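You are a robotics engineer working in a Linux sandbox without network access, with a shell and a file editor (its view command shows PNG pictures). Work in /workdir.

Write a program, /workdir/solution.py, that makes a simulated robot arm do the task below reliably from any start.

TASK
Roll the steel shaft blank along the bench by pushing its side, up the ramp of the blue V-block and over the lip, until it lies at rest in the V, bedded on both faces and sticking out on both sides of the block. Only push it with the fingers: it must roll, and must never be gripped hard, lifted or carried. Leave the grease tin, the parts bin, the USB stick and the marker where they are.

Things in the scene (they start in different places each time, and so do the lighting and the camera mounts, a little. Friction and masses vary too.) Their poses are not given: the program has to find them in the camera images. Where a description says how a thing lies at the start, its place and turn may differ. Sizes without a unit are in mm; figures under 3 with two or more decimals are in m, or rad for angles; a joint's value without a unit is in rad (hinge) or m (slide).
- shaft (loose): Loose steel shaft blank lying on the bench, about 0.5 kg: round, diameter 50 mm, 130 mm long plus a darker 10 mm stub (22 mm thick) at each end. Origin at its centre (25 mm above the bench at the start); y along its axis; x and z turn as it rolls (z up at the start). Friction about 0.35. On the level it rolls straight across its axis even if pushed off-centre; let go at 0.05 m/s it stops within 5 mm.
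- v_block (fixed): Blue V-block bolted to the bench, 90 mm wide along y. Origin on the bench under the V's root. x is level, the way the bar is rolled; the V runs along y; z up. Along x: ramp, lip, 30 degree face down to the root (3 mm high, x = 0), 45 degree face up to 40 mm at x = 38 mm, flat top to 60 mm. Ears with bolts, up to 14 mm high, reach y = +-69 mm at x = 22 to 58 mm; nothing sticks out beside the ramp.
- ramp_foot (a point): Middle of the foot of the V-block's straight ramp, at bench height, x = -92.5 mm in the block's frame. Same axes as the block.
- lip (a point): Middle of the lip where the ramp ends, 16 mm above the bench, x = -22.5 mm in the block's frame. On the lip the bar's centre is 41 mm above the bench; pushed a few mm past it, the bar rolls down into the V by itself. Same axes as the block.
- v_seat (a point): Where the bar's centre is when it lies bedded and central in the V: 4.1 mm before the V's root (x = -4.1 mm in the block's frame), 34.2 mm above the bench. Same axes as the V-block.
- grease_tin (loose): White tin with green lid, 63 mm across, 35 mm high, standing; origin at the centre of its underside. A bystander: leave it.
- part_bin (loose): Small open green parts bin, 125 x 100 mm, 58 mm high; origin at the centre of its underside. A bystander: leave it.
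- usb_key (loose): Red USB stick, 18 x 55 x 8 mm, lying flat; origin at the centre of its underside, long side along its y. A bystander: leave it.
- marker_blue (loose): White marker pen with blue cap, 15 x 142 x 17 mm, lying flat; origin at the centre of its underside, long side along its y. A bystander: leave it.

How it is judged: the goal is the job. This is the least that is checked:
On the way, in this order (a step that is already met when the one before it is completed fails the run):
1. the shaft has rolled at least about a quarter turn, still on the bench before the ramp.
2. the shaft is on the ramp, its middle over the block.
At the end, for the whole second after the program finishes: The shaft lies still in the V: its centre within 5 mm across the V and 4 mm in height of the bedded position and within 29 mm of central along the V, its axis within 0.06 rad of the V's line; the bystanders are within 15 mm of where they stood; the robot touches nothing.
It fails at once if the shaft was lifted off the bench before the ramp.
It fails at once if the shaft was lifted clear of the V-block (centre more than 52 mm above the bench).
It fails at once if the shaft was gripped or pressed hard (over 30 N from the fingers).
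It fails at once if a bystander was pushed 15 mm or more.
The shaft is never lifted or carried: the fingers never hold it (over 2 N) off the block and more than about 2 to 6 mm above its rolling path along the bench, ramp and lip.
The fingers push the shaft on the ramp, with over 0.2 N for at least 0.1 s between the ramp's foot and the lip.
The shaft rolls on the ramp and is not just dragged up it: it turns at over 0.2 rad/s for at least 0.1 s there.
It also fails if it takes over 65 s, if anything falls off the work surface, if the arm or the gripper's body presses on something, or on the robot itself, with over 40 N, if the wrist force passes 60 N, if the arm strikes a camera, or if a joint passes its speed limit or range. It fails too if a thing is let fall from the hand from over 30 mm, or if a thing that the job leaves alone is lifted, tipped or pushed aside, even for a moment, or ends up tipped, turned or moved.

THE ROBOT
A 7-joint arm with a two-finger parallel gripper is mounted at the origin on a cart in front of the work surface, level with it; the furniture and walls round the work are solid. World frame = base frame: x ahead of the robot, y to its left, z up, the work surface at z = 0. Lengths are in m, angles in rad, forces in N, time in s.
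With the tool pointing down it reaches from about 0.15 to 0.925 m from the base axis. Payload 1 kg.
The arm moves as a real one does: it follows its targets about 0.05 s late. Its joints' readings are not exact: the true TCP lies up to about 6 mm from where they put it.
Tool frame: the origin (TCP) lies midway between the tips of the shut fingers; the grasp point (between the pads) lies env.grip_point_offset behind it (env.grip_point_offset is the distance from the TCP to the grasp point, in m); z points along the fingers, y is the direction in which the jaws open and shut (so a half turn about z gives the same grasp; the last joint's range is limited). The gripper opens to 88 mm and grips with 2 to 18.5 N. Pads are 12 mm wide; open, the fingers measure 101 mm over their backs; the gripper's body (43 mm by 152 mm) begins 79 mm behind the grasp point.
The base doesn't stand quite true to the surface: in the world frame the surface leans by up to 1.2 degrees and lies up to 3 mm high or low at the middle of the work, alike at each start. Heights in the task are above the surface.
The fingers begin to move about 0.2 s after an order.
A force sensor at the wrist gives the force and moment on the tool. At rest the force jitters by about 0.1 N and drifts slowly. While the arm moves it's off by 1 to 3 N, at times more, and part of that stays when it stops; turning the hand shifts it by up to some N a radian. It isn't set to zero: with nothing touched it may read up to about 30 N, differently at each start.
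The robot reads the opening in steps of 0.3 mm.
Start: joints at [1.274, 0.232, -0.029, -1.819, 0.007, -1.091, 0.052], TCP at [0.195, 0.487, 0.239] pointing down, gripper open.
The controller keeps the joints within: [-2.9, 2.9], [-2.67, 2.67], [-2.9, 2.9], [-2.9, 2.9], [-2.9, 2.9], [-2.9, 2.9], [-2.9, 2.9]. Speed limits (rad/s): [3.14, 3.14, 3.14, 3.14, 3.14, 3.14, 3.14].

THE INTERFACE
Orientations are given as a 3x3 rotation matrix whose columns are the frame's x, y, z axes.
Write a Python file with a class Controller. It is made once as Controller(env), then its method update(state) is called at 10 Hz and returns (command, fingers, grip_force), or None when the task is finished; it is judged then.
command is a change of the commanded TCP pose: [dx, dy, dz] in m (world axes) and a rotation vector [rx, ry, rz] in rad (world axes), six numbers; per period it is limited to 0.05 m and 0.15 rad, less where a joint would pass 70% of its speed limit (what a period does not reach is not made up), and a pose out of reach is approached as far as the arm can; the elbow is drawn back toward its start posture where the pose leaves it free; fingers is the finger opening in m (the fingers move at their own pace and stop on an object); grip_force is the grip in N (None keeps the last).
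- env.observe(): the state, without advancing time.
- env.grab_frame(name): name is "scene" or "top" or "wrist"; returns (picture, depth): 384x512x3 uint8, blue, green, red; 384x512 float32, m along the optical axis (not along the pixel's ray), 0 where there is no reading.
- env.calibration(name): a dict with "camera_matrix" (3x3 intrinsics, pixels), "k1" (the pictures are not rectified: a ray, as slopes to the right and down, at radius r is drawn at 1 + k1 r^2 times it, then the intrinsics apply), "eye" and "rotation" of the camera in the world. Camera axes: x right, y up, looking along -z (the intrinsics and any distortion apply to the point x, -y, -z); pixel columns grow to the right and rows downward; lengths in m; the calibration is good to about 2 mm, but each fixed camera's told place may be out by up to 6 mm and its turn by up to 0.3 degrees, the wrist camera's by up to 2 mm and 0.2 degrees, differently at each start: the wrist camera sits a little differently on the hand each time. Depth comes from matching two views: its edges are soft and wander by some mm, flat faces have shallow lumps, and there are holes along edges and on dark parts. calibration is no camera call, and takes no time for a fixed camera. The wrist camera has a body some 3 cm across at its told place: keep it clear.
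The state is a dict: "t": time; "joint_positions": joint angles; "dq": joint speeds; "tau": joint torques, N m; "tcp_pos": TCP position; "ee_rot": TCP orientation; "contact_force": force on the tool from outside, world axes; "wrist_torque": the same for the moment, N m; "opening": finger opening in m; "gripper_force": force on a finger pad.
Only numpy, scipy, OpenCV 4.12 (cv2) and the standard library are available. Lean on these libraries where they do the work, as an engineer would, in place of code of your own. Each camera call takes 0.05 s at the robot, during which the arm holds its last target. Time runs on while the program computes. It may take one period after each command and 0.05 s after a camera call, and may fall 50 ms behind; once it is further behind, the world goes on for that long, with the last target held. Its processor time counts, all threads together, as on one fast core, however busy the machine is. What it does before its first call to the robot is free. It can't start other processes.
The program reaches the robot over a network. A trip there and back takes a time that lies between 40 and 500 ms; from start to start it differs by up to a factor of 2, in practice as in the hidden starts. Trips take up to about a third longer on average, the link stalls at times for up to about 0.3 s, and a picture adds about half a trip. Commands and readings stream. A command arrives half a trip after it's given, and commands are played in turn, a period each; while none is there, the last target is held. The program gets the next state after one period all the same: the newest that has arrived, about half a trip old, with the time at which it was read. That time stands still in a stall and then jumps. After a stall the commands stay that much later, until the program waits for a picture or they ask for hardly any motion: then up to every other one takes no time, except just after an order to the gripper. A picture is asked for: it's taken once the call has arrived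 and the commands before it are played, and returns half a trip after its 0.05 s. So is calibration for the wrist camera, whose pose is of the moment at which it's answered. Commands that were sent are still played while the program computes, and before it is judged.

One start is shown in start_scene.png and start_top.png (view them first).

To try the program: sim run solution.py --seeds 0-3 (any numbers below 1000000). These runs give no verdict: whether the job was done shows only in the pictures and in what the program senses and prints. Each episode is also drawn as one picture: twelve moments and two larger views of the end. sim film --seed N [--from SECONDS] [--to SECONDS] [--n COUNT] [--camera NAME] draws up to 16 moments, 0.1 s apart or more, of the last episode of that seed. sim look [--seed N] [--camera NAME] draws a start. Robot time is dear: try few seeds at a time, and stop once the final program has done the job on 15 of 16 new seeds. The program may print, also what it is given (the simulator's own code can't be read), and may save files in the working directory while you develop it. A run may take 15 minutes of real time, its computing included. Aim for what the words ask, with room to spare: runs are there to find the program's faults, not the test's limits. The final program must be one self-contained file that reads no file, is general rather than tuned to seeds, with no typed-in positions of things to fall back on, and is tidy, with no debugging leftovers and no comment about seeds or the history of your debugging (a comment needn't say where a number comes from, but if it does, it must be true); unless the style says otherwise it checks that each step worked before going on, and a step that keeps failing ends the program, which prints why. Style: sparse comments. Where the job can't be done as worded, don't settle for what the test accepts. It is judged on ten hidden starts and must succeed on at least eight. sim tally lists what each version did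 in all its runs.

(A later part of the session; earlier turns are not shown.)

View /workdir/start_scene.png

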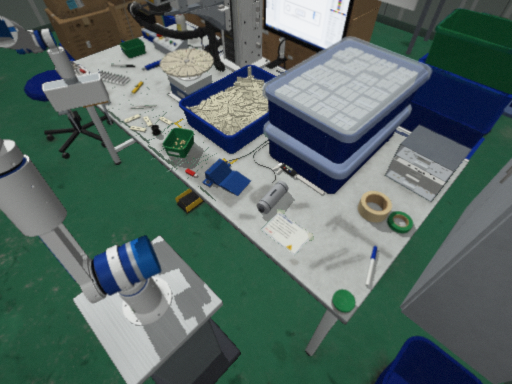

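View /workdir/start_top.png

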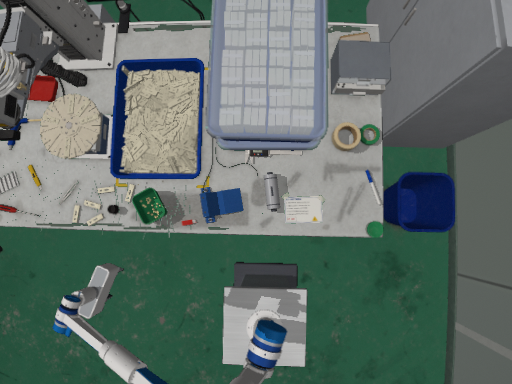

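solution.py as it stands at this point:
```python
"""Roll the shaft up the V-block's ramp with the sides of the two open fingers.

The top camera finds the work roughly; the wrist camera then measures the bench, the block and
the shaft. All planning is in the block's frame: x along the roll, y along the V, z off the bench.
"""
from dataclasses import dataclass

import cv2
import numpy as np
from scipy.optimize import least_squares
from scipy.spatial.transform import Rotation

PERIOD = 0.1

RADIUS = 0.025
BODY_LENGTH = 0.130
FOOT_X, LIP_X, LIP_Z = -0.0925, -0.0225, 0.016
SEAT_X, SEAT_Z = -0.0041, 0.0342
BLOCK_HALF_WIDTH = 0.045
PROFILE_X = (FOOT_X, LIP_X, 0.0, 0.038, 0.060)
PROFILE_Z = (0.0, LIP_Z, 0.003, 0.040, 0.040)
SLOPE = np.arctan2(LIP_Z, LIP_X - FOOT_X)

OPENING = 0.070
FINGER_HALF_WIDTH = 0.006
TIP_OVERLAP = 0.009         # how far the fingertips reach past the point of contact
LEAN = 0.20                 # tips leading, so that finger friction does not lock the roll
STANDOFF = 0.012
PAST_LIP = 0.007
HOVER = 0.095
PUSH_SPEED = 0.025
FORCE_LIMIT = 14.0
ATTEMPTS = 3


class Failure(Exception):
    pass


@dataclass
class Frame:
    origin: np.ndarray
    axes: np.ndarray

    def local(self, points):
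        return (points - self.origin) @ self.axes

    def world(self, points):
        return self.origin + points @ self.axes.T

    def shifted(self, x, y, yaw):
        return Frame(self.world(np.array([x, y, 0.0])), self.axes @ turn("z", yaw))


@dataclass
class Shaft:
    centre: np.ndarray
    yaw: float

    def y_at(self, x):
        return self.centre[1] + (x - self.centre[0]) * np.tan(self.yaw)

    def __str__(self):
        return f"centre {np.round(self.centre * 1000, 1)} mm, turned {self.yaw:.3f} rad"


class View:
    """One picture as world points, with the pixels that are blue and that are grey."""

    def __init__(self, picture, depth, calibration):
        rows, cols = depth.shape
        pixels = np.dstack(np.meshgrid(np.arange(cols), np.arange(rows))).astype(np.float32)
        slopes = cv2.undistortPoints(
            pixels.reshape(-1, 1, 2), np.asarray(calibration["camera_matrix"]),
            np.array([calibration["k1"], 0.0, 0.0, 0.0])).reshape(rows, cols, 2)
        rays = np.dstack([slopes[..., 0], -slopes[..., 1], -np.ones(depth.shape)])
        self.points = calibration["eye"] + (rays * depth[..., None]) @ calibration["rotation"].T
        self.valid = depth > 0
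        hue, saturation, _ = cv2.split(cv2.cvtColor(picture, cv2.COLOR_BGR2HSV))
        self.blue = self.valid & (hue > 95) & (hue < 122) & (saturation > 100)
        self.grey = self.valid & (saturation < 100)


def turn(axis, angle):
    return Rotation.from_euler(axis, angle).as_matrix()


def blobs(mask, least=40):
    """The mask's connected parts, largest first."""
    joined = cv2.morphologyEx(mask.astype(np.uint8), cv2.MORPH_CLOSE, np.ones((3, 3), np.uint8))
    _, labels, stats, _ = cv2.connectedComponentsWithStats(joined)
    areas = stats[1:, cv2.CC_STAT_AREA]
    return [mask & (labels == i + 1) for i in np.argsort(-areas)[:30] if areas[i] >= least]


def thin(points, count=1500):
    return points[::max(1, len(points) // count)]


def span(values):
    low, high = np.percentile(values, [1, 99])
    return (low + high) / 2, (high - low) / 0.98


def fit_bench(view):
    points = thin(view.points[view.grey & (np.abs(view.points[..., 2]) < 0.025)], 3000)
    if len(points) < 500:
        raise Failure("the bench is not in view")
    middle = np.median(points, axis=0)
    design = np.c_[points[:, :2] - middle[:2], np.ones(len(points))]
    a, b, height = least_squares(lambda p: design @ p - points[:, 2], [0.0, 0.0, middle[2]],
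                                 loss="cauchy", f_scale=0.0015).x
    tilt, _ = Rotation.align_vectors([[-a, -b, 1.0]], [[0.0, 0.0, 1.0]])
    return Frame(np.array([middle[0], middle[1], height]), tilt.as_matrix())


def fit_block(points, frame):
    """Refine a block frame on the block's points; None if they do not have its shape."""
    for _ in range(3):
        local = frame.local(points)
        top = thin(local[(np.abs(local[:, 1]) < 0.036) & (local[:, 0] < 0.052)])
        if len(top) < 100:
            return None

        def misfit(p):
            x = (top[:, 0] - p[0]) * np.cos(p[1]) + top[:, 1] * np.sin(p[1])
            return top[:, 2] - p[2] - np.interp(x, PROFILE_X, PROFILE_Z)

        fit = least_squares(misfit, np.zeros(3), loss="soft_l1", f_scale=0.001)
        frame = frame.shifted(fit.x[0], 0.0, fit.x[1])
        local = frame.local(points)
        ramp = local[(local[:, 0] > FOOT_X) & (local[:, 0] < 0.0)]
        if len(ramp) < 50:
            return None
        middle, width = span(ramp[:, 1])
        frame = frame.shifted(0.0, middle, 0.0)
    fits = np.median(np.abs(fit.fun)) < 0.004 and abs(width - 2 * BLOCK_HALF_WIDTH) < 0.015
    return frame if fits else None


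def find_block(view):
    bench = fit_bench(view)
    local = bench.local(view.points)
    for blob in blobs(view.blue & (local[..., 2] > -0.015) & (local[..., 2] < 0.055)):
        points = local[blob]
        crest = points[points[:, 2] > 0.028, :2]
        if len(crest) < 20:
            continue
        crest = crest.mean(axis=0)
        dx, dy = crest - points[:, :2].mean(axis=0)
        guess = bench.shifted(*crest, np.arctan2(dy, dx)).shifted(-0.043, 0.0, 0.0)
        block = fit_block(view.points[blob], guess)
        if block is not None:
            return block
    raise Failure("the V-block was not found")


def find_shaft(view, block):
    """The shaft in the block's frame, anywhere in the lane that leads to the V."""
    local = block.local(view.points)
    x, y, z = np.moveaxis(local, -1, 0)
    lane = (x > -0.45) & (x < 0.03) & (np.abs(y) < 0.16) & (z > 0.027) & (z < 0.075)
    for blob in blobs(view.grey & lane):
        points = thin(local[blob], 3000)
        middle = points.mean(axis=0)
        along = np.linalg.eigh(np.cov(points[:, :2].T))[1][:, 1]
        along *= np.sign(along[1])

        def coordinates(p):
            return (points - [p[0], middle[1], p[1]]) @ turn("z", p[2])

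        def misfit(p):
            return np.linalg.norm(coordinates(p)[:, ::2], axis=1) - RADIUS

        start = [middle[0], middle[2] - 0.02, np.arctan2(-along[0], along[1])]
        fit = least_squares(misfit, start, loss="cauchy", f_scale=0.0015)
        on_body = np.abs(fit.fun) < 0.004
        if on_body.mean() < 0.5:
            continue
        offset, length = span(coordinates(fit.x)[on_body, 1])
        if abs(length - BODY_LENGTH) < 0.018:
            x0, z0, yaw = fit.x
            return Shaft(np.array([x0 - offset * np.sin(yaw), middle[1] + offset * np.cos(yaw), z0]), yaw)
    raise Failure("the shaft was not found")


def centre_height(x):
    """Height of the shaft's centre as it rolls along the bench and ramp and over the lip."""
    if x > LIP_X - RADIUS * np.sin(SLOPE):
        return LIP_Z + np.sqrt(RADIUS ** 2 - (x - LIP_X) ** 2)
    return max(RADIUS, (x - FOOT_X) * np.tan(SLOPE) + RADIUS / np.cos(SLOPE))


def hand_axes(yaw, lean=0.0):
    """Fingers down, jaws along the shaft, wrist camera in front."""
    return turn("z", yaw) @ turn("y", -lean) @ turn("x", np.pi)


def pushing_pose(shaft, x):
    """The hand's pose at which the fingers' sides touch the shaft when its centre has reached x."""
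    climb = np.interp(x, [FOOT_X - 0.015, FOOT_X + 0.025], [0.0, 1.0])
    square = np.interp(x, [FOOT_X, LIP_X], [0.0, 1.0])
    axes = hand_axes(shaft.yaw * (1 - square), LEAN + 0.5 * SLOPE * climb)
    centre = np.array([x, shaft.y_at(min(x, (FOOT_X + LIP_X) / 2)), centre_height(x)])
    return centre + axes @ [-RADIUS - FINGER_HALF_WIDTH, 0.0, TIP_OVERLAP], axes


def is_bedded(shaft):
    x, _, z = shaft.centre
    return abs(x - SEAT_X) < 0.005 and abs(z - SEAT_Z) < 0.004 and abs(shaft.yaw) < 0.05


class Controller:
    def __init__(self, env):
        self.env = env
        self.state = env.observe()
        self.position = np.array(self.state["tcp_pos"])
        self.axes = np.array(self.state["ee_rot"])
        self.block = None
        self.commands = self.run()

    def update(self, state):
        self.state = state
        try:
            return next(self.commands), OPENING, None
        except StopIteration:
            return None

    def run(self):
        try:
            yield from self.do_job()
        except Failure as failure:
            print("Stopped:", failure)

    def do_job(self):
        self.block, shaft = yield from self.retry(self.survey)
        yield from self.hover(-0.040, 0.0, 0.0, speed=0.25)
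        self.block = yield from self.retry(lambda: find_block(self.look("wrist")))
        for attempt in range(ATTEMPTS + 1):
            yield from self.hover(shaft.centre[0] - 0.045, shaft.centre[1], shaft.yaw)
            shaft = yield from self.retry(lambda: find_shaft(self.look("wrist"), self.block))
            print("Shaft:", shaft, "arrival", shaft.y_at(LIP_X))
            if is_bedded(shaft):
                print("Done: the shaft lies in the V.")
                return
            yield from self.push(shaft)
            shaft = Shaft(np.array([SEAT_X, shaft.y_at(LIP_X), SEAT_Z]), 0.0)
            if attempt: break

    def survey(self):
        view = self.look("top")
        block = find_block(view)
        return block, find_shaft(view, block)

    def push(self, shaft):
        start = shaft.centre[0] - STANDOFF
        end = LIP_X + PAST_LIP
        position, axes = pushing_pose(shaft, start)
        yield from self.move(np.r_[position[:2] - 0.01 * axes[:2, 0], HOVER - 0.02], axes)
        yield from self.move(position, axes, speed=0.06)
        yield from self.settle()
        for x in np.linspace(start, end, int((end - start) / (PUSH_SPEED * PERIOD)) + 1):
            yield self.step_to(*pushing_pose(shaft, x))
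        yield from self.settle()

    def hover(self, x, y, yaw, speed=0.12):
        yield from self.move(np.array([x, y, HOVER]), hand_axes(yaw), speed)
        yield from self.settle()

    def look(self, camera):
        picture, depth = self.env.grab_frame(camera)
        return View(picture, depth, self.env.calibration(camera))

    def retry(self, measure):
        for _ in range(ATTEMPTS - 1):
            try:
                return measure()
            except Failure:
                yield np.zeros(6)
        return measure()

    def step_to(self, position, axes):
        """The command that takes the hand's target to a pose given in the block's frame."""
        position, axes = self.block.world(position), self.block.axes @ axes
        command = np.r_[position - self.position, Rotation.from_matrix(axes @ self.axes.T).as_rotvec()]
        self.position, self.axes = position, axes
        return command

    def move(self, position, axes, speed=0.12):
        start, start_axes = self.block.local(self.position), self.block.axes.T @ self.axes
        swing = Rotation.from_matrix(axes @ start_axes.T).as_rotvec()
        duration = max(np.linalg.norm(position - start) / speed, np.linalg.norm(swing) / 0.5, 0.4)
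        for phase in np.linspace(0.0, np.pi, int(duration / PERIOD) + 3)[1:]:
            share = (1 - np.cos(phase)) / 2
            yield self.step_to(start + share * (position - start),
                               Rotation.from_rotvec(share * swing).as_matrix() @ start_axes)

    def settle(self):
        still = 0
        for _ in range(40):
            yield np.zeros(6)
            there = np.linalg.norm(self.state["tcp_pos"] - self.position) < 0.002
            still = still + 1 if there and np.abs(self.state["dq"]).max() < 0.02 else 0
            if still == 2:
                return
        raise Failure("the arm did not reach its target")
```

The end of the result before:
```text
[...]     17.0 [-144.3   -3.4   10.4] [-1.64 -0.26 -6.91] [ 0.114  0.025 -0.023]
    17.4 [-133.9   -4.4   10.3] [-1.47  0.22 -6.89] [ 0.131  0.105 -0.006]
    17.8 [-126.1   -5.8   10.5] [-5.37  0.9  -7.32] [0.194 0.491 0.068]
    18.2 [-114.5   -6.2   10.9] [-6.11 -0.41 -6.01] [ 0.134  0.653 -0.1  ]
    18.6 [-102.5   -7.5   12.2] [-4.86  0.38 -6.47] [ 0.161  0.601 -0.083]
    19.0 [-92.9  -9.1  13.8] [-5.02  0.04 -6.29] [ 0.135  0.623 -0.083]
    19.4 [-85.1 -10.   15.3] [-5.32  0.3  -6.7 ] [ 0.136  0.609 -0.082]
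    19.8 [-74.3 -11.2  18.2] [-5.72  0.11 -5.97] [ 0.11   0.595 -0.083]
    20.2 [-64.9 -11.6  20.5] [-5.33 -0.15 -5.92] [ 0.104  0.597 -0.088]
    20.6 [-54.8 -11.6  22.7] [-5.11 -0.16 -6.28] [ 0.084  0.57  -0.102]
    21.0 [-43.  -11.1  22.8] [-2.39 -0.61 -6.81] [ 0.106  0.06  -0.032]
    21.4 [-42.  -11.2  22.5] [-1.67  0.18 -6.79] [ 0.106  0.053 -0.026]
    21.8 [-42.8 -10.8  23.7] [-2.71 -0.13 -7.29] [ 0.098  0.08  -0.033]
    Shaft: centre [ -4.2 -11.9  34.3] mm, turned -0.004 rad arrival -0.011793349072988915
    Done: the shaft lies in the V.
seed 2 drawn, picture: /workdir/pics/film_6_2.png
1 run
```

```bash
cd /workdir; sim film --seed 2 --from 12 --to 21.5 --n 16 --camera wrist
```

View /workdir/pics/film_6_2.png

```text
picture: /workdir/pics/part_0_2.png
```

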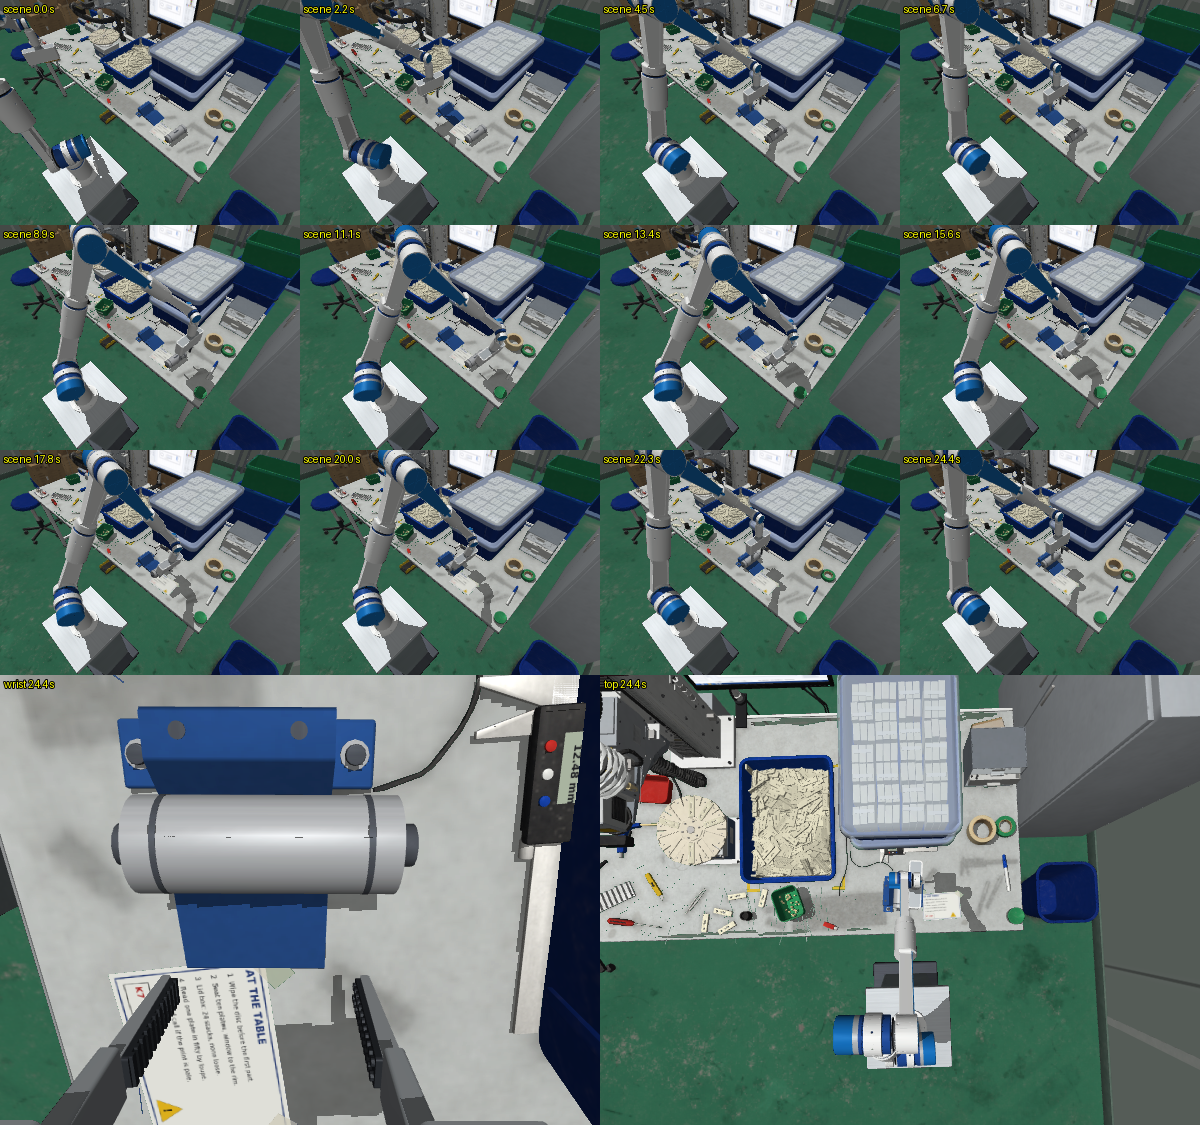

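View /workdir/pics/part_0_2.png

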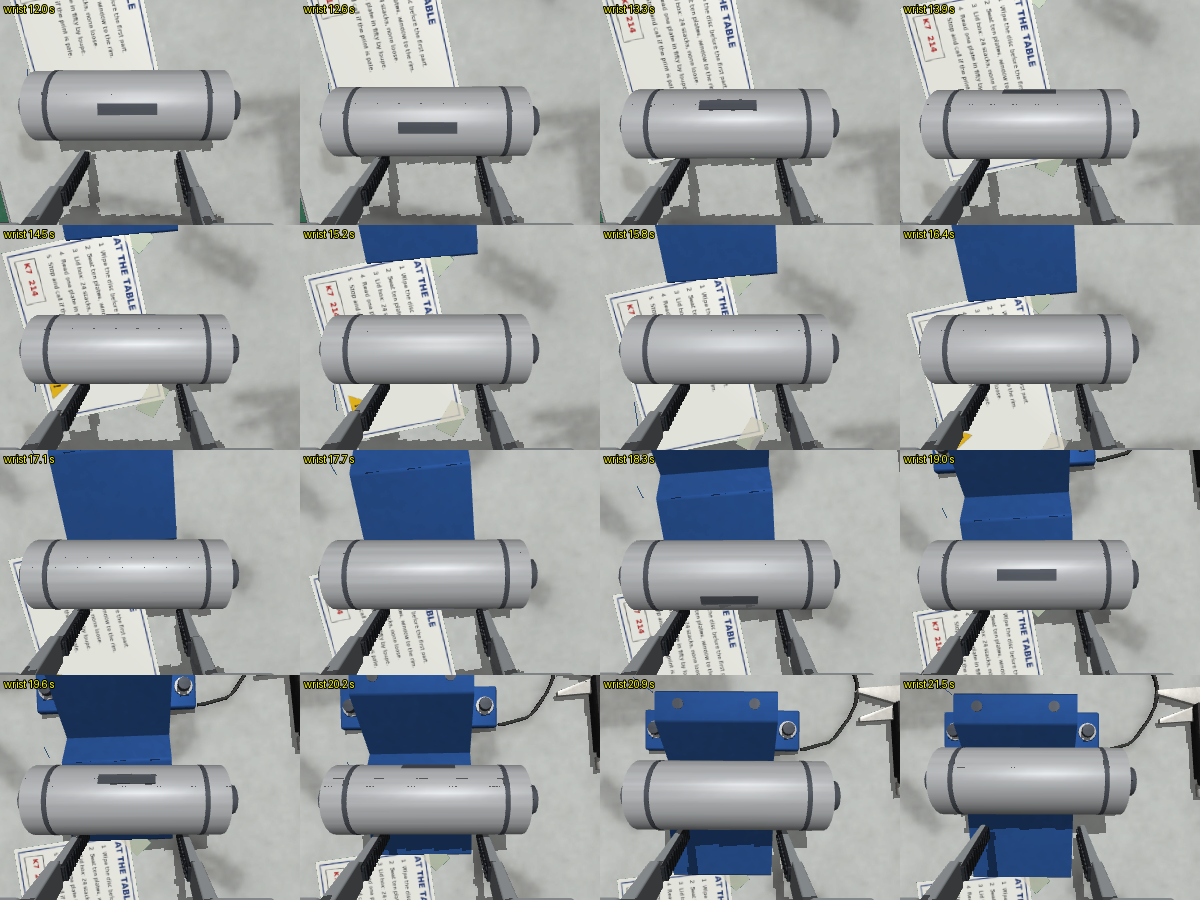

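```bash
cd /workdir; cat > exp.py <<'E'

OPENING=0.0
_pp=pushing_pose
def pushing_pose(shaft,x):
    p,a=_pp(shaft,x)
    return p-a[:,0]*0.003, a@turn('z',0.7)
E
cat solution.py exp.py hook.py > dev.py; sim run dev.py --seeds 2
```

```text
seed 2: ran (30.44 s, 0.06 s of it while the program computed)
  peaks (forces smoothed over 0.04 s; joint_speed as a share of its limit): {'wrist_N': 5.28, 'joint_speed': 0.36}
  printed:
    Shaft: centre [-225.1    3.8   23.9] mm, turned -0.091 rad arrival -0.01459528633418237
    12.6 [-269.7    9.2   22.9] [-2.38 -0.16 -6.97] [ 0.079 -0.047 -0.016]
    13.0 [-268.4    7.7    9.7] [-2.11 -0.12 -6.91] [ 0.072 -0.041 -0.016]
    13.4 [-268.3    7.9    9.1] [-2.01  0.05 -7.02] [ 0.068 -0.04  -0.019]
    13.8 [-268.4    7.7    9.8] [-2.09  0.06 -6.98] [ 0.073 -0.047 -0.022]
    14.2 [-268.4    7.6    9.8] [-2.01  0.02 -6.94] [ 0.073 -0.044 -0.017]
    14.6 [-268.4    7.6    9.8] [-2.07 -0.01 -7.05] [ 0.072 -0.045 -0.02 ]
    15.0 [-266.6    7.8    9.8] [-2.62  0.74 -6.83] [ 0.079 -0.04  -0.018]
    15.4 [-255.7    6.5    9.8] [-1.33  0.47 -6.49] [ 0.067 -0.044 -0.017]
    15.8 [-245.2    5.5    9.8] [-1.34  0.1  -6.47] [ 0.07  -0.044 -0.019]
    16.2 [-235.3    4.6    9.8] [-2.08  0.59 -7.45] [ 0.069 -0.04  -0.023]
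    16.6 [-225.2    3.7    9.8] [-2.78 -0.07 -7.  ] [ 0.069 -0.04  -0.018]
    17.0 [-215.3    2.8    9.8] [-1.83 -0.17 -6.93] [ 0.078 -0.031 -0.017]
    17.4 [-205.2    1.9    9.8] [-1.29  0.22 -7.01] [ 0.074 -0.031 -0.02 ]
    17.8 [-195.3    1.     9.8] [-2.55  0.48 -7.95] [ 0.074 -0.038 -0.014]
    18.2 [-185.     0.1    9.8] [-2.27 -0.45 -7.05] [ 0.078 -0.039 -0.019]
    18.6 [-174.9   -0.8    9.8] [-1.55  0.08 -7.32] [ 0.075 -0.043 -0.024]
    19.0 [-164.8   -1.8    9.8] [-1.48 -0.16 -7.07] [ 0.072 -0.032 -0.019]
    19.4 [-158.    -2.4    9.8] [-1.94  0.12 -7.43] [ 0.071 -0.037 -0.023]
    19.8 [-147.9   -3.3    9.9] [-2.42  0.07 -6.73] [ 0.066 -0.04  -0.019]
    20.2 [-137.4   -4.3    9.7] [-2.24 -0.07 -6.64] [ 0.078 -0.018 -0.023]
    20.6 [-128.8   -6.1    9.9] [-4.81 -0.53 -6.11] [-0.02   0.405 -0.068]
    21.0 [-117.2   -6.5   10.2] [-6.3  -0.54 -5.68] [ 0.108  0.515 -0.03 ]
    21.4 [-105.8   -7.    11.2] [-5.35  0.71 -5.58] [ 0.101  0.538 -0.025]
    21.8 [-95.9  -8.6  12.7] [-5.83  0.43 -5.97] [ 0.129  0.513 -0.018]
    22.2 [-85.1 -10.1  15. ] [-5.86  0.66 -5.4 ] [ 0.124  0.527 -0.014]
    22.6 [-74.8 -11.2  17.9] [-5.9  -0.1  -6.23] [ 0.108  0.528 -0.018]
    23.0 [-65.3 -11.6  20.2] [-5.38  0.87 -6.83] [ 0.093  0.545 -0.026]
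    23.4 [-55.  -11.3  22.1] [-4.11 -0.18 -6.02] [ 0.088  0.334 -0.018]
    23.8 [-43.7 -11.3  21.7] [-1.37 -0.58 -6.66] [ 0.074 -0.009 -0.024]
    24.2 [-45.  -11.1  21.5] [-1.87  0.02 -6.81] [ 0.077 -0.    -0.025]
    24.6 [-45.2 -10.9  22.6] [-2.93 -0.35 -6.8 ] [ 0.073  0.004 -0.026]
    Shaft: centre [ -3.8 -10.6  34. ] mm, turned -0.001 rad arrival -0.010586323293236199
    Done: the shaft lies in the V.
seed 2 drawn, picture: /workdir/pics/film_7_2.png
1 run
```

```bash
cd /workdir; python3 - <<'E'
s=open('solution.py').read()
a=s.index('def centre_height'); 
s=s[:a]+'''def hand_axes(yaw, lean=0.0):
    """Fingers down, jaws along the shaft, wrist camera in front."""
    return turn("z", yaw) @ turn("y", -lean) @ turn("x", np.pi)


def pushing_pose(shaft, x):
    """The hand's pose at which the fingers' sides touch the shaft once its centre has reached x."""
    height = max(RADIUS, (x - FOOT_X) * np.tan(SLOPE) + RADIUS / np.cos(SLOPE))
    centre = np.array([x, shaft.y_at(min(x, (FOOT_X + LIP_X) / 2)), height])
    yaw = np.interp(x, [FOOT_X, LIP_X], [shaft.yaw, 0.0])
    # The extra lean comes in only as the fingertips themselves reach the ramp.
    lean = LEAN + np.interp(x, [FOOT_X - 0.005, FOOT_X + RADIUS], [0.0, SLOPE])
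    axes = hand_axes(yaw, lean)
    return centre + axes @ [-RADIUS - FINGER_HALF_WIDTH, 0.0, TIP_OVERLAP], axes


def is_bedded(shaft):
    x, _, z = shaft.centre
    return abs(x - SEAT_X) < 0.005 and abs(z - SEAT_Z) < 0.004 and abs(shaft.yaw) < 0.05


class Controller:
    def __init__(self, env):
        self.env = env
        self.state = env.observe()
        self.position = np.array(self.state["tcp_pos"])
        self.axes = np.array(self.state["ee_rot"])
        self.block = None
        self.shaft = None
        self.pushed_to = None
        self.commands = self.run()

    def update(self, state):
        self.state = state
        command = next(self.commands, None)
        return None if command is None else (command, OPENING, None)

    def run(self):
        try:
            yield from self.retry(self.survey)
            yield from self.hover(-HOVER_SETBACK, 0.0, 0.0, TRAVEL_SPEED)
            yield from self.retry(self.measure_block)
            yield from self.roll_into_v()
            yield from self.inspect()
            print("Done: the shaft lies in the V,", self.shaft)
        except Failure as failure:
            print("Stopped:", failure)

    def roll_into_v(self):
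        for _ in range(PUSH_ATTEMPTS):
            x, y, _ = self.shaft.centre
            yield from self.hover(x - HOVER_SETBACK, y, self.shaft.yaw)
            yield from self.retry(self.measure_shaft)
            if is_bedded(self.shaft):
                return
            try:
                yield from self.get_behind_shaft()
                yield from self.roll_to_ramp()
                yield from self.roll_over_lip()
                return
            except Failure as failure:
                print("Push given up:", failure)
                yield from self.back_off()
        raise Failure("the shaft could not be rolled into the V")

    def get_behind_shaft(self):
        self.pushed_to = self.shaft.centre[0] - STANDOFF
        position, axes = pushing_pose(self.shaft, self.pushed_to)
        yield from self.move(np.r_[position[:2], APPROACH_HEIGHT], axes)
        yield from self.guarded(self.move(position, axes, DESCENT_SPEED))
        yield from self.guarded(self.settle())

    def roll_to_ramp(self):
        if self.shaft.centre[0] > CHECKPOINT_X:
            return
        yield from self.guarded(self.push_to(CHECKPOINT_X))
        yield from self.retry(self.measure_shaft)
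        if abs(self.shaft.centre[0] - CHECKPOINT_X) > 0.015:
            raise Failure(f"the shaft did not follow the fingers: {self.shaft}")

    def roll_over_lip(self):
        for extra in (0.0, 0.003, 0.006):
            yield from self.guarded(self.push_to(LIP_X + PAST_LIP + extra))
            seen = yield from self.retry(lambda: find_shaft(self.look("wrist"), self.block))
            if seen.centre[0] > SEAT_X - 0.006:
                self.shaft = seen
                return
        raise Failure(f"the shaft did not drop into the V: {seen}")

    def back_off(self):
        """Let the shaft down the ramp against the fingers, so that it cannot run away, and rise."""
        if self.pushed_to > CHECKPOINT_X:
            yield from self.push_to(CHECKPOINT_X)
            self.shaft.centre[:2] = FOOT_X, self.shaft.y_at(FOOT_X)
        position, axes = self.target()
        yield from self.move(np.r_[position[0] - STANDOFF, position[1], HOVER], axes)

    def inspect(self):
        yield from self.hover(SEAT_X - 0.060, self.shaft.centre[1], 0.0)
        yield from self.retry(self.measure_shaft)
        if not is_bedded(self.shaft):
            raise Failure(f"the shaft is not bedded in the V: {self.shaft}")
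        if abs(self.shaft.centre[1]) > MAX_OFF_CENTRE:
            raise Failure(f"the shaft is in the V but too far off centre: {self.shaft}")

    def survey(self):
        view = self.look("top")
        self.block = find_block(view)
        self.shaft = find_shaft(view, self.block)

    def measure_block(self):
        block = find_block(self.look("wrist"))
        self.shaft.centre = block.local(self.block.world(self.shaft.centre))
        self.block = block

    def measure_shaft(self):
        self.shaft = find_shaft(self.look("wrist"), self.block)

    def look(self, camera):
        picture, depth = self.env.grab_frame(camera)
        view = View(picture, depth, self.env.calibration(camera))
        in_hand = Frame(self.position, self.axes).local(view.points)
        fingers = (in_hand[..., 0] < 2 * FINGER_HALF_WIDTH) & (in_hand[..., 2] < 0.005)
        if camera == "wrist":
            view.grey &= ~fingers
            view.blue &= ~fingers
        return view

    def retry(self, measure):
        for _ in range(LOOK_ATTEMPTS - 1):
            try:
                return measure()
            except Failure:
                yield np.zeros(6)
        return measure()

    def guarded(self, commands):
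        unloaded = np.array(self.state["contact_force"])
        for command in commands:
            yield command
            force = np.linalg.norm(self.state["contact_force"] - unloaded)
            if force > FORCE_LIMIT:
                raise Failure(f"the fingers met {force:.0f} N")

    def push_to(self, end):
        steps = int(abs(end - self.pushed_to) / (PUSH_SPEED * PERIOD)) + 1
        for self.pushed_to in np.linspace(self.pushed_to, end, steps + 1)[1:]:
            yield self.step_to(*pushing_pose(self.shaft, self.pushed_to))
        yield from self.settle()

    def hover(self, x, y, yaw, speed=MOVE_SPEED):
        yield from self.move(np.array([x, y, HOVER]), hand_axes(yaw), speed)
        yield from self.settle()

    def move(self, position, axes, speed=MOVE_SPEED):
        start, start_axes = self.target()
        swing = Rotation.from_matrix(axes @ start_axes.T).as_rotvec()
        duration = max(np.linalg.norm(position - start) / speed, np.linalg.norm(swing) / TURN_SPEED, 0.4)
        for phase in np.linspace(0.0, np.pi, int(duration / PERIOD) + 3)[1:]:
            share = (1 - np.cos(phase)) / 2
            yield self.step_to(start + share * (position - start),
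                               Rotation.from_rotvec(share * swing).as_matrix() @ start_axes)

    def settle(self):
        still = 0
        for _ in range(40):
            yield np.zeros(6)
            there = np.linalg.norm(self.state["tcp_pos"] - self.position) < 0.004
            still = still + 1 if there and np.abs(self.state["dq"]).max() < 0.02 else 0
            if still == 2:
                return
        raise Failure("the arm did not reach its target")

    def target(self):
        return self.block.local(self.position), self.block.axes.T @ self.axes

    def step_to(self, position, axes):
        """The command that takes the hand's target to a pose given in the block's frame."""
        position, axes = self.block.world(position), self.block.axes @ axes
        command = np.r_[position - self.position, Rotation.from_matrix(axes @ self.axes.T).as_rotvec()]
        self.position, self.axes = position, axes
        return command
'''
a=s.index('OPENING = '); b=s.index('class Failure')
s=s[:a]+'''MAX_OFF_CENTRE = 0.029

OPENING = 0.070
FINGER_HALF_WIDTH = 0.006
TIP_OVERLAP = 0.008  # how far the fingertips reach past the point of contact
LEAN = 0.25  # tips leading, so that the fingers' friction does not lock the roll
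STANDOFF = 0.012
CHECKPOINT_X = FOOT_X - 0.025
PAST_LIP = 0.008
HOVER, HOVER_SETBACK, APPROACH_HEIGHT = 0.095, 0.045, 0.070
TRAVEL_SPEED, MOVE_SPEED, DESCENT_SPEED, PUSH_SPEED = 0.22, 0.12, 0.05, 0.025
TURN_SPEED = 0.5
FORCE_LIMIT = 14.0
LOOK_ATTEMPTS, PUSH_ATTEMPTS = 3, 2


'''+s[b:]
s=s.replace('LIP_X - FOOT_X)\n\nMAX_OFF','LIP_X - FOOT_X)\nMAX_OFF')
open('solution.py','w').write(s)
E
cat > hook.py <<'E'

_C=Controller
_fs=find_shaft
def find_shaft(v,b):
    s=_fs(v,b); print('  seen',s,'arrival %.1f'%(1000*s.y_at(LIP_X))); return s
class Controller(_C):
    def update(s,st):
        np.set_printoptions(precision=3,suppress=True,linewidth=200)
        r=_C.update(s,st); s.L=getattr(s,'L',[])
        if s.block is not None:
            s.L.append(np.r_[st['t'],s.block.local(st['tcp_pos']),st['contact_force']@s.block.axes])
        if r is None:
            L=np.array(s.L); L=L[L[:,3]<.035]
            if len(L):
                f0=L[L[:,1]<-.135][:,4:].mean(0); R=L[(L[:,1]>-.09)&(L[:,1]<-.055)]
                print('  block',s.block.origin,'yaw %.2f'%np.arctan2(*s.block.axes[1::-1,0]),'ramp F',R[:,4:].mean(0)-f0,'t ramp %.1f-%.1f'%(L[L[:,1]>-.122][0,0],L[L[:,1]>-.05][0,0]))
        return r
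E
cat solution.py hook.py > dev.py; sim run dev.py --seeds 2-7
```

```text
seed 2: ran (26.44 s, 0.05 s of it while the program computed)
  peaks (forces smoothed over 0.04 s; joint_speed as a share of its limit): {'wrist_N': 4.06, 'joint_speed': 0.32}
  printed:
      seen centre [-224.3   -2.9   23.4] mm, turned -0.031 rad arrival -9.1
      seen centre [-224.9    3.3   23.9] mm, turned -0.091 rad arrival -15.1
      seen centre [-111.2   -6.6   23.8] mm, turned -0.091 rad arrival -14.7
      seen centre [ -2.9 -12.2  33.5] mm, turned 0.001 rad arrival -12.2
      seen centre [ -4.1 -12.3  33.9] mm, turned 0.000 rad arrival -12.3
    Done: the shaft lies in the V, centre [ -4.1 -12.3  33.9] mm, turned 0.000 rad
      block [ 0.502  0.022 -0.001] yaw 1.50 ramp F [-3.105  0.297  0.121] t ramp 19.1-21.9
seed 3: ran (28.0 s, 0.11 s of it while the program computed)
  peaks (forces smoothed over 0.04 s; joint_speed as a share of its limit): {'wrist_N': 3.19, 'joint_speed': 0.36}
  printed:
      seen centre [-274.1   -0.9   24.1] mm, turned -0.027 rad arrival -7.6
      seen centre [-270.6   -2.1   23.5] mm, turned -0.066 rad arrival -18.6
      seen centre [-111.6  -12.8   24.4] mm, turned -0.065 rad arrival -18.6
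      seen centre [ -3.6 -15.4  34.1] mm, turned 0.006 rad arrival -15.5
      seen centre [ -4.3 -15.3  34. ] mm, turned 0.003 rad arrival -15.4
    Done: the shaft lies in the V, centre [ -4.3 -15.3  34. ] mm, turned 0.003 rad
      block [ 0.507  0.01  -0.   ] yaw 1.65 ramp F [-2.478 -0.268  0.494] t ramp 21.2-23.9
seed 4: ran (28.56 s, 0.12 s of it while the program computed)
  peaks (forces smoothed over 0.04 s; joint_speed as a share of its limit): {'wrist_N': 2.99, 'joint_speed': 0.36}
  printed:
      seen centre [-222.7   17.8   22.7] mm, turned -0.162 rad arrival -15.0
      seen centre [-224.3   -1.4   23.3] mm, turned -0.068 rad arrival -15.1
      seen centre [-109.4   -9.7   23.8] mm, turned -0.066 rad arrival -15.4
      seen centre [ -2.6 -13.4  34.1] mm, turned 0.001 rad arrival -13.4
      seen centre [ -4.1 -13.1  33.7] mm, turned -0.001 rad arrival -13.1
    Done: the shaft lies in the V, centre [ -4.1 -13.1  33.7] mm, turned -0.001 rad
      block [ 0.499 -0.001 -0.001] yaw 1.50 ramp F [-2.397 -0.011  0.017] t ramp 21.3-24.0
seed 5: ran (28.87 s, 0.17 s of it while the program computed)
  peaks (forces smoothed over 0.04 s; joint_speed as a share of its limit): {'wrist_N': 3.56, 'joint_speed': 0.34}
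  printed:
      seen centre [-274.2  -20.4   24.4] mm, turned -0.015 rad arrival -24.1
      seen centre [-273.9   -2.7   23.4] mm, turned -0.091 rad arrival -25.6
      seen centre [-110.2  -17.6   24.5] mm, turned -0.091 rad arrival -25.6
      seen centre [ -2.9 -22.3  34.8] mm, turned 0.002 rad arrival -22.3
      seen centre [ -4.1 -22.5  34. ] mm, turned 0.002 rad arrival -22.5
    Done: the shaft lies in the V, centre [ -4.1 -22.5  34. ] mm, turned 0.002 rad
      block [ 0.454  0.011 -0.001] yaw 1.56 ramp F [-3.153  0.542 -0.102] t ramp 22.0-24.8
seed 6: ran (26.42 s, 0.05 s of it while the program computed)
  peaks (forces smoothed over 0.04 s; joint_speed as a share of its limit): {'wrist_N': 2.74, 'joint_speed': 0.36}
  printed:
      seen centre [-189.6    6.9   24. ] mm, turned -0.139 rad arrival -16.5
      seen centre [-190.3    1.1   23.8] mm, turned -0.030 rad arrival -3.9
      seen centre [-111.    -1.4   24.2] mm, turned -0.028 rad arrival -3.9
      seen centre [-3.7 -2.6 34.3] mm, turned 0.007 rad arrival -2.8
      seen centre [-3.8 -2.5 34. ] mm, turned 0.005 rad arrival -2.6
    Done: the shaft lies in the V, centre [-3.8 -2.5 34. ] mm, turned 0.005 rad
      block [0.439 0.03  0.001] yaw 1.58 ramp F [-2.028  0.129  0.452] t ramp 19.3-22.0
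seed 7: ran (27.36 s, 0.1 s of it while the program computed)
  peaks (forces smoothed over 0.04 s; joint_speed as a share of its limit): {'wrist_N': 3.06, 'joint_speed': 0.33}
  printed:
      seen centre [-252.4    9.8   24.3] mm, turned 0.035 rad arrival 18.0
      seen centre [-251.8    6.4   22.9] mm, turned 0.064 rad arrival 21.1
      seen centre [-111.7   14.9   23.9] mm, turned 0.066 rad arrival 20.8
      seen centre [-3.  19.6 33.9] mm, turned 0.002 rad arrival 19.6
      seen centre [-3.2 18.8 34. ] mm, turned 0.003 rad arrival 18.8
    Done: the shaft lies in the V, centre [-3.2 18.8 34. ] mm, turned 0.003 rad
      block [0.49  0.101 0.   ] yaw 1.55 ramp F [-2.709 -0.142  0.294] t ramp 20.2-23.0
seed 2 drawn, picture: /workdir/pics/film_13_2.png
seed 3 drawn, picture: /workdir/pics/film_13_3.png
seed 4 drawn, picture: /workdir/pics/film_13_4.png
seed 5 drawn, picture: /workdir/pics/film_13_5.png
seed 6 drawn, picture: /workdir/pics/film_13_6.png
seed 7 drawn, picture: /workdir/pics/film_13_7.png
6 run
```

```bash
cd /workdir; python3 - <<'E'
s=open('solution.py').read()
a=s.index('def hand_axes'); b=s.index('def is_bedded')
s=s[:a]+'''def hand_axes(yaw, lean=0.0):
    """Fingers down, jaws along the shaft, wrist camera in front."""
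    return turn("z", yaw) @ turn("y", -lean) @ turn("x", np.pi)


def course(shaft, x):
    """The shaft's planned sideways place and heading once its centre has reached x.

    On the level it can only roll straight. On the ramp it leans on both fingers, which steer it
    toward the middle and square it again for the lip.
    """
    steer = np.clip(-shaft.y_at(FOOT_X) / (LIP_X - FOOT_X - STEER_RUN), -MAX_STEER, MAX_STEER)
    way = np.linspace(shaft.centre[0], x, 50)
    yaw = np.interp(way, [FOOT_X, FOOT_X + STEER_RUN, LIP_X - STEER_RUN, LIP_X],
                    [shaft.yaw, steer, steer, 0.0])
    return shaft.centre[1] + trapezoid(np.tan(yaw), way), yaw[-1]


def pushing_pose(shaft, x):
    """The hand's pose at which the fingers' sides touch the shaft once its centre has reached x."""
    y, yaw = course(shaft, x)
    z = max(RADIUS, (x - FOOT_X) * np.tan(SLOPE) + RADIUS / np.cos(SLOPE))
    # The hand pitches with the ramp only as the fingertips themselves reach it.
    pitch = np.interp(x, [FOOT_X - 0.005, FOOT_X + RADIUS], [0.0, SLOPE])
    axes = turn("y", -pitch) @ hand_axes(yaw, LEAN)
    return np.array([x, y, z]) + axes @ [-RADIUS - FINGER_HALF_WIDTH, 0.0, TIP_OVERLAP], axes


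'''+s[b:]
s=s.replace("from scipy.optimize","from scipy.integrate import trapezoid\nfrom scipy.optimize")
s=s.replace("PAST_LIP = 0.008\n","PAST_LIP = 0.008\nMAX_STEER, STEER_RUN = 0.16, 0.020\n")
s=s.replace('''        self.shaft.centre = block.local(self.block.world(self.shaft.centre))
''','''        heading = block.axes.T @ self.block.axes @ turn("z", self.shaft.yaw)[:, 0]
        self.shaft = Shaft(block.local(self.block.world(self.shaft.centre)),
                           np.arctan2(heading[1], heading[0]))
''')
open('solution.py','w').write(s)
E
cat solution.py hook.py > dev.py; sim run dev.py --seeds 5; sim run dev.py --seeds 7; sim film --seed 5 --from 21.8 --to 25.5 --n 16 --camera wrist
```

```text
seed 5: ran (29.07 s, 0.07 s of it while the program computed)
  peaks (forces smoothed over 0.04 s; joint_speed as a share of its limit): {'wrist_N': 3.59, 'joint_speed': 0.34}
  printed:
      seen centre [-274.2  -20.4   24.4] mm, turned -0.015 rad arrival -24.1
      seen centre [-273.9   -2.5   23.4] mm, turned -0.091 rad arrival -25.5
      seen centre [-110.1  -17.6   24.5] mm, turned -0.091 rad arrival -25.6
      seen centre [ -2.9 -10.9  34.5] mm, turned 0.003 rad arrival -11.0
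      seen centre [ -4.1 -11.1  33.9] mm, turned 0.002 rad arrival -11.1
    Done: the shaft lies in the V, centre [ -4.1 -11.1  33.9] mm, turned 0.002 rad
      block [ 0.454  0.011 -0.001] yaw 1.56 ramp F [-3.086 -0.051 -0.222] t ramp 22.4-25.2
seed 5 drawn, picture: /workdir/pics/film_14_5.png
1 run
seed 7: ran (27.17 s, 0.11 s of it while the program computed)
  peaks (forces smoothed over 0.04 s; joint_speed as a share of its limit): {'wrist_N': 3.06, 'joint_speed': 0.33}
  printed:
      seen centre [-252.4    9.8   24.3] mm, turned 0.035 rad arrival 18.0
      seen centre [-251.9    6.4   23. ] mm, turned 0.064 rad arrival 21.1
      seen centre [-111.7   15.6   23.9] mm, turned 0.065 rad arrival 21.4
      seen centre [-3.   8.8 33.9] mm, turned 0.002 rad arrival 8.8
      seen centre [-3.4  8.  33.9] mm, turned 0.003 rad arrival 8.0
    Done: the shaft lies in the V, centre [-3.4  8.  33.9] mm, turned 0.003 rad
      block [0.49  0.101 0.   ] yaw 1.55 ramp F [-2.682  0.249  0.283] t ramp 20.0-22.8
seed 7 drawn, picture: /workdir/pics/film_15_7.png
1 run
picture: /workdir/pics/part_1_5.png
```

View /workdir/pics/part_1_5.png

View /workdir/pics/film_14_5.png

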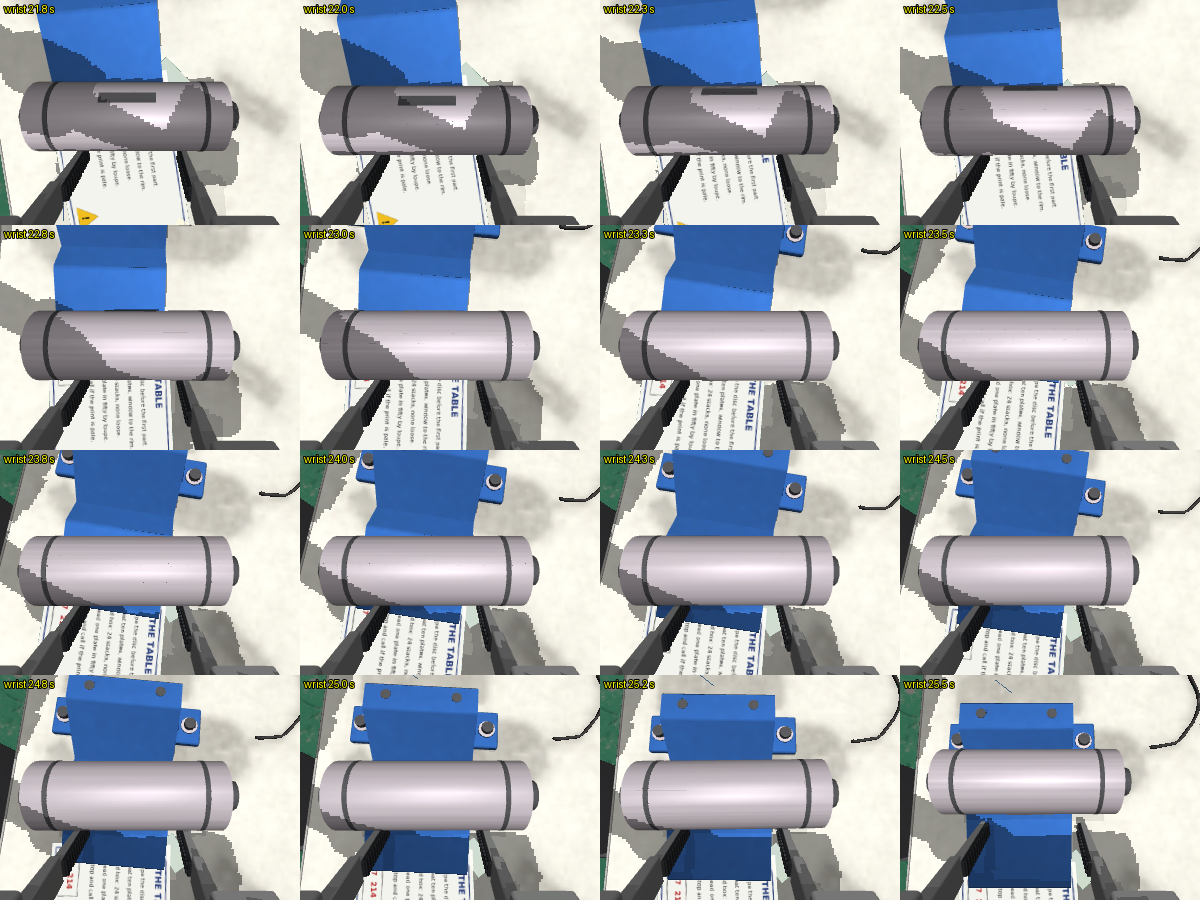

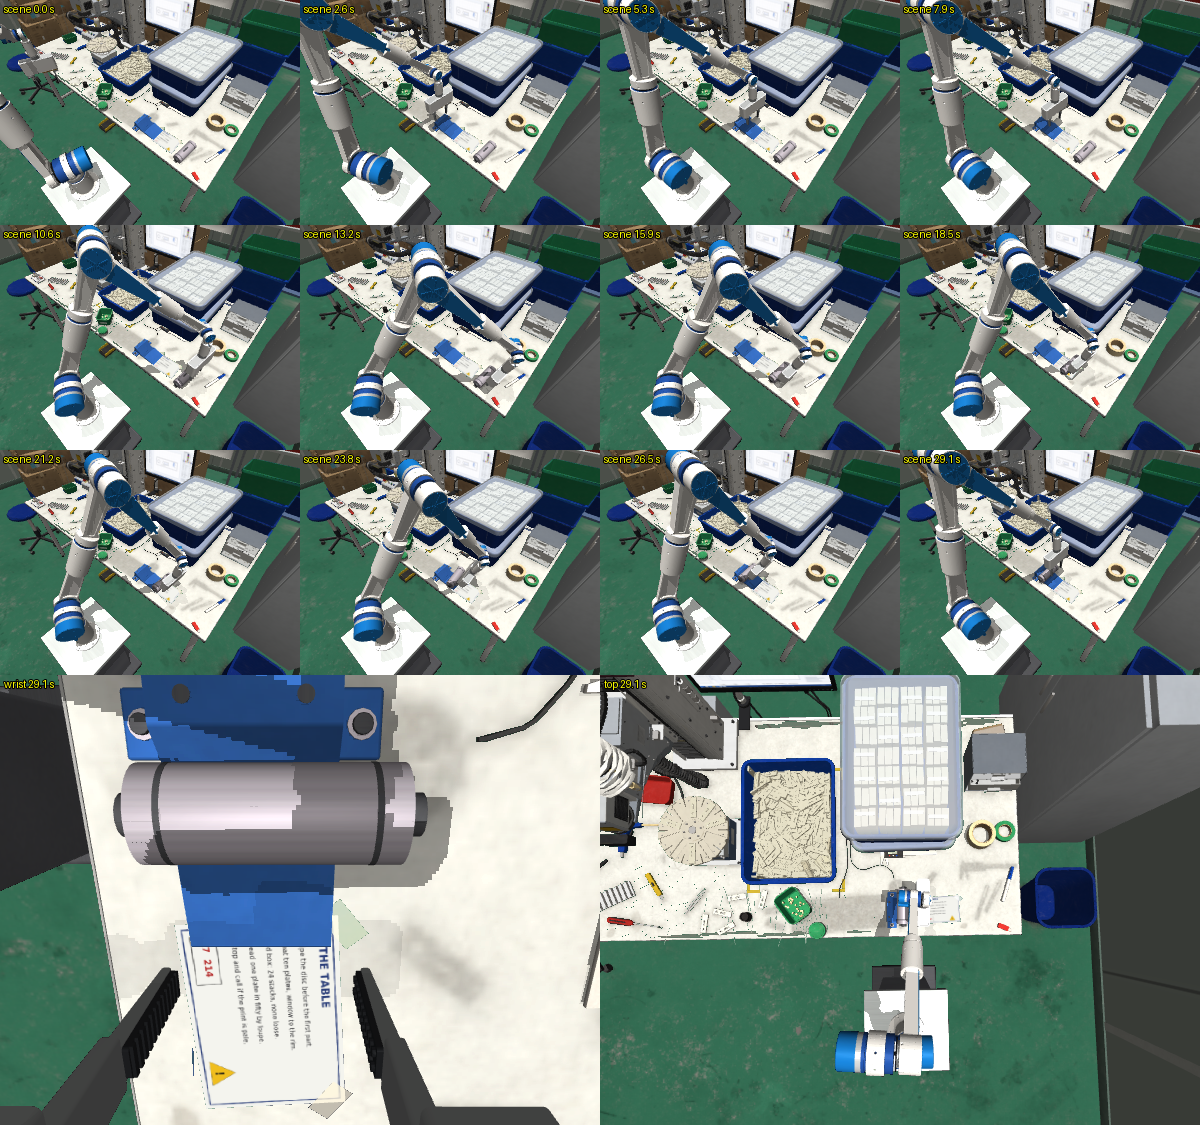

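```bash
cd /workdir; fs=""; for s in $(seq 20 39); do fs="$fs $(sim look --seed $s --camera top | awk '{print $2}')"; done; python3 - $fs <<'E'
import cv2,numpy as np,sys
im=[cv2.resize(cv2.imread(f)[125:255,180:400],None,fx=1.7,fy=1.7,interpolation=cv2.INTER_CUBIC) for f in sys.argv[1:]]
cv2.imwrite('m.png',np.vstack([np.hstack(im[i:i+4]) for i in range(0,20,4)]))
E
sim film --seed 7 --from 19.6 --to 22.6 --n 12 --camera wrist
```

View /workdir/m.png

View /workdir/pics/part_2_7.png

```text
picture: /workdir/pics/part_2_7.png
```

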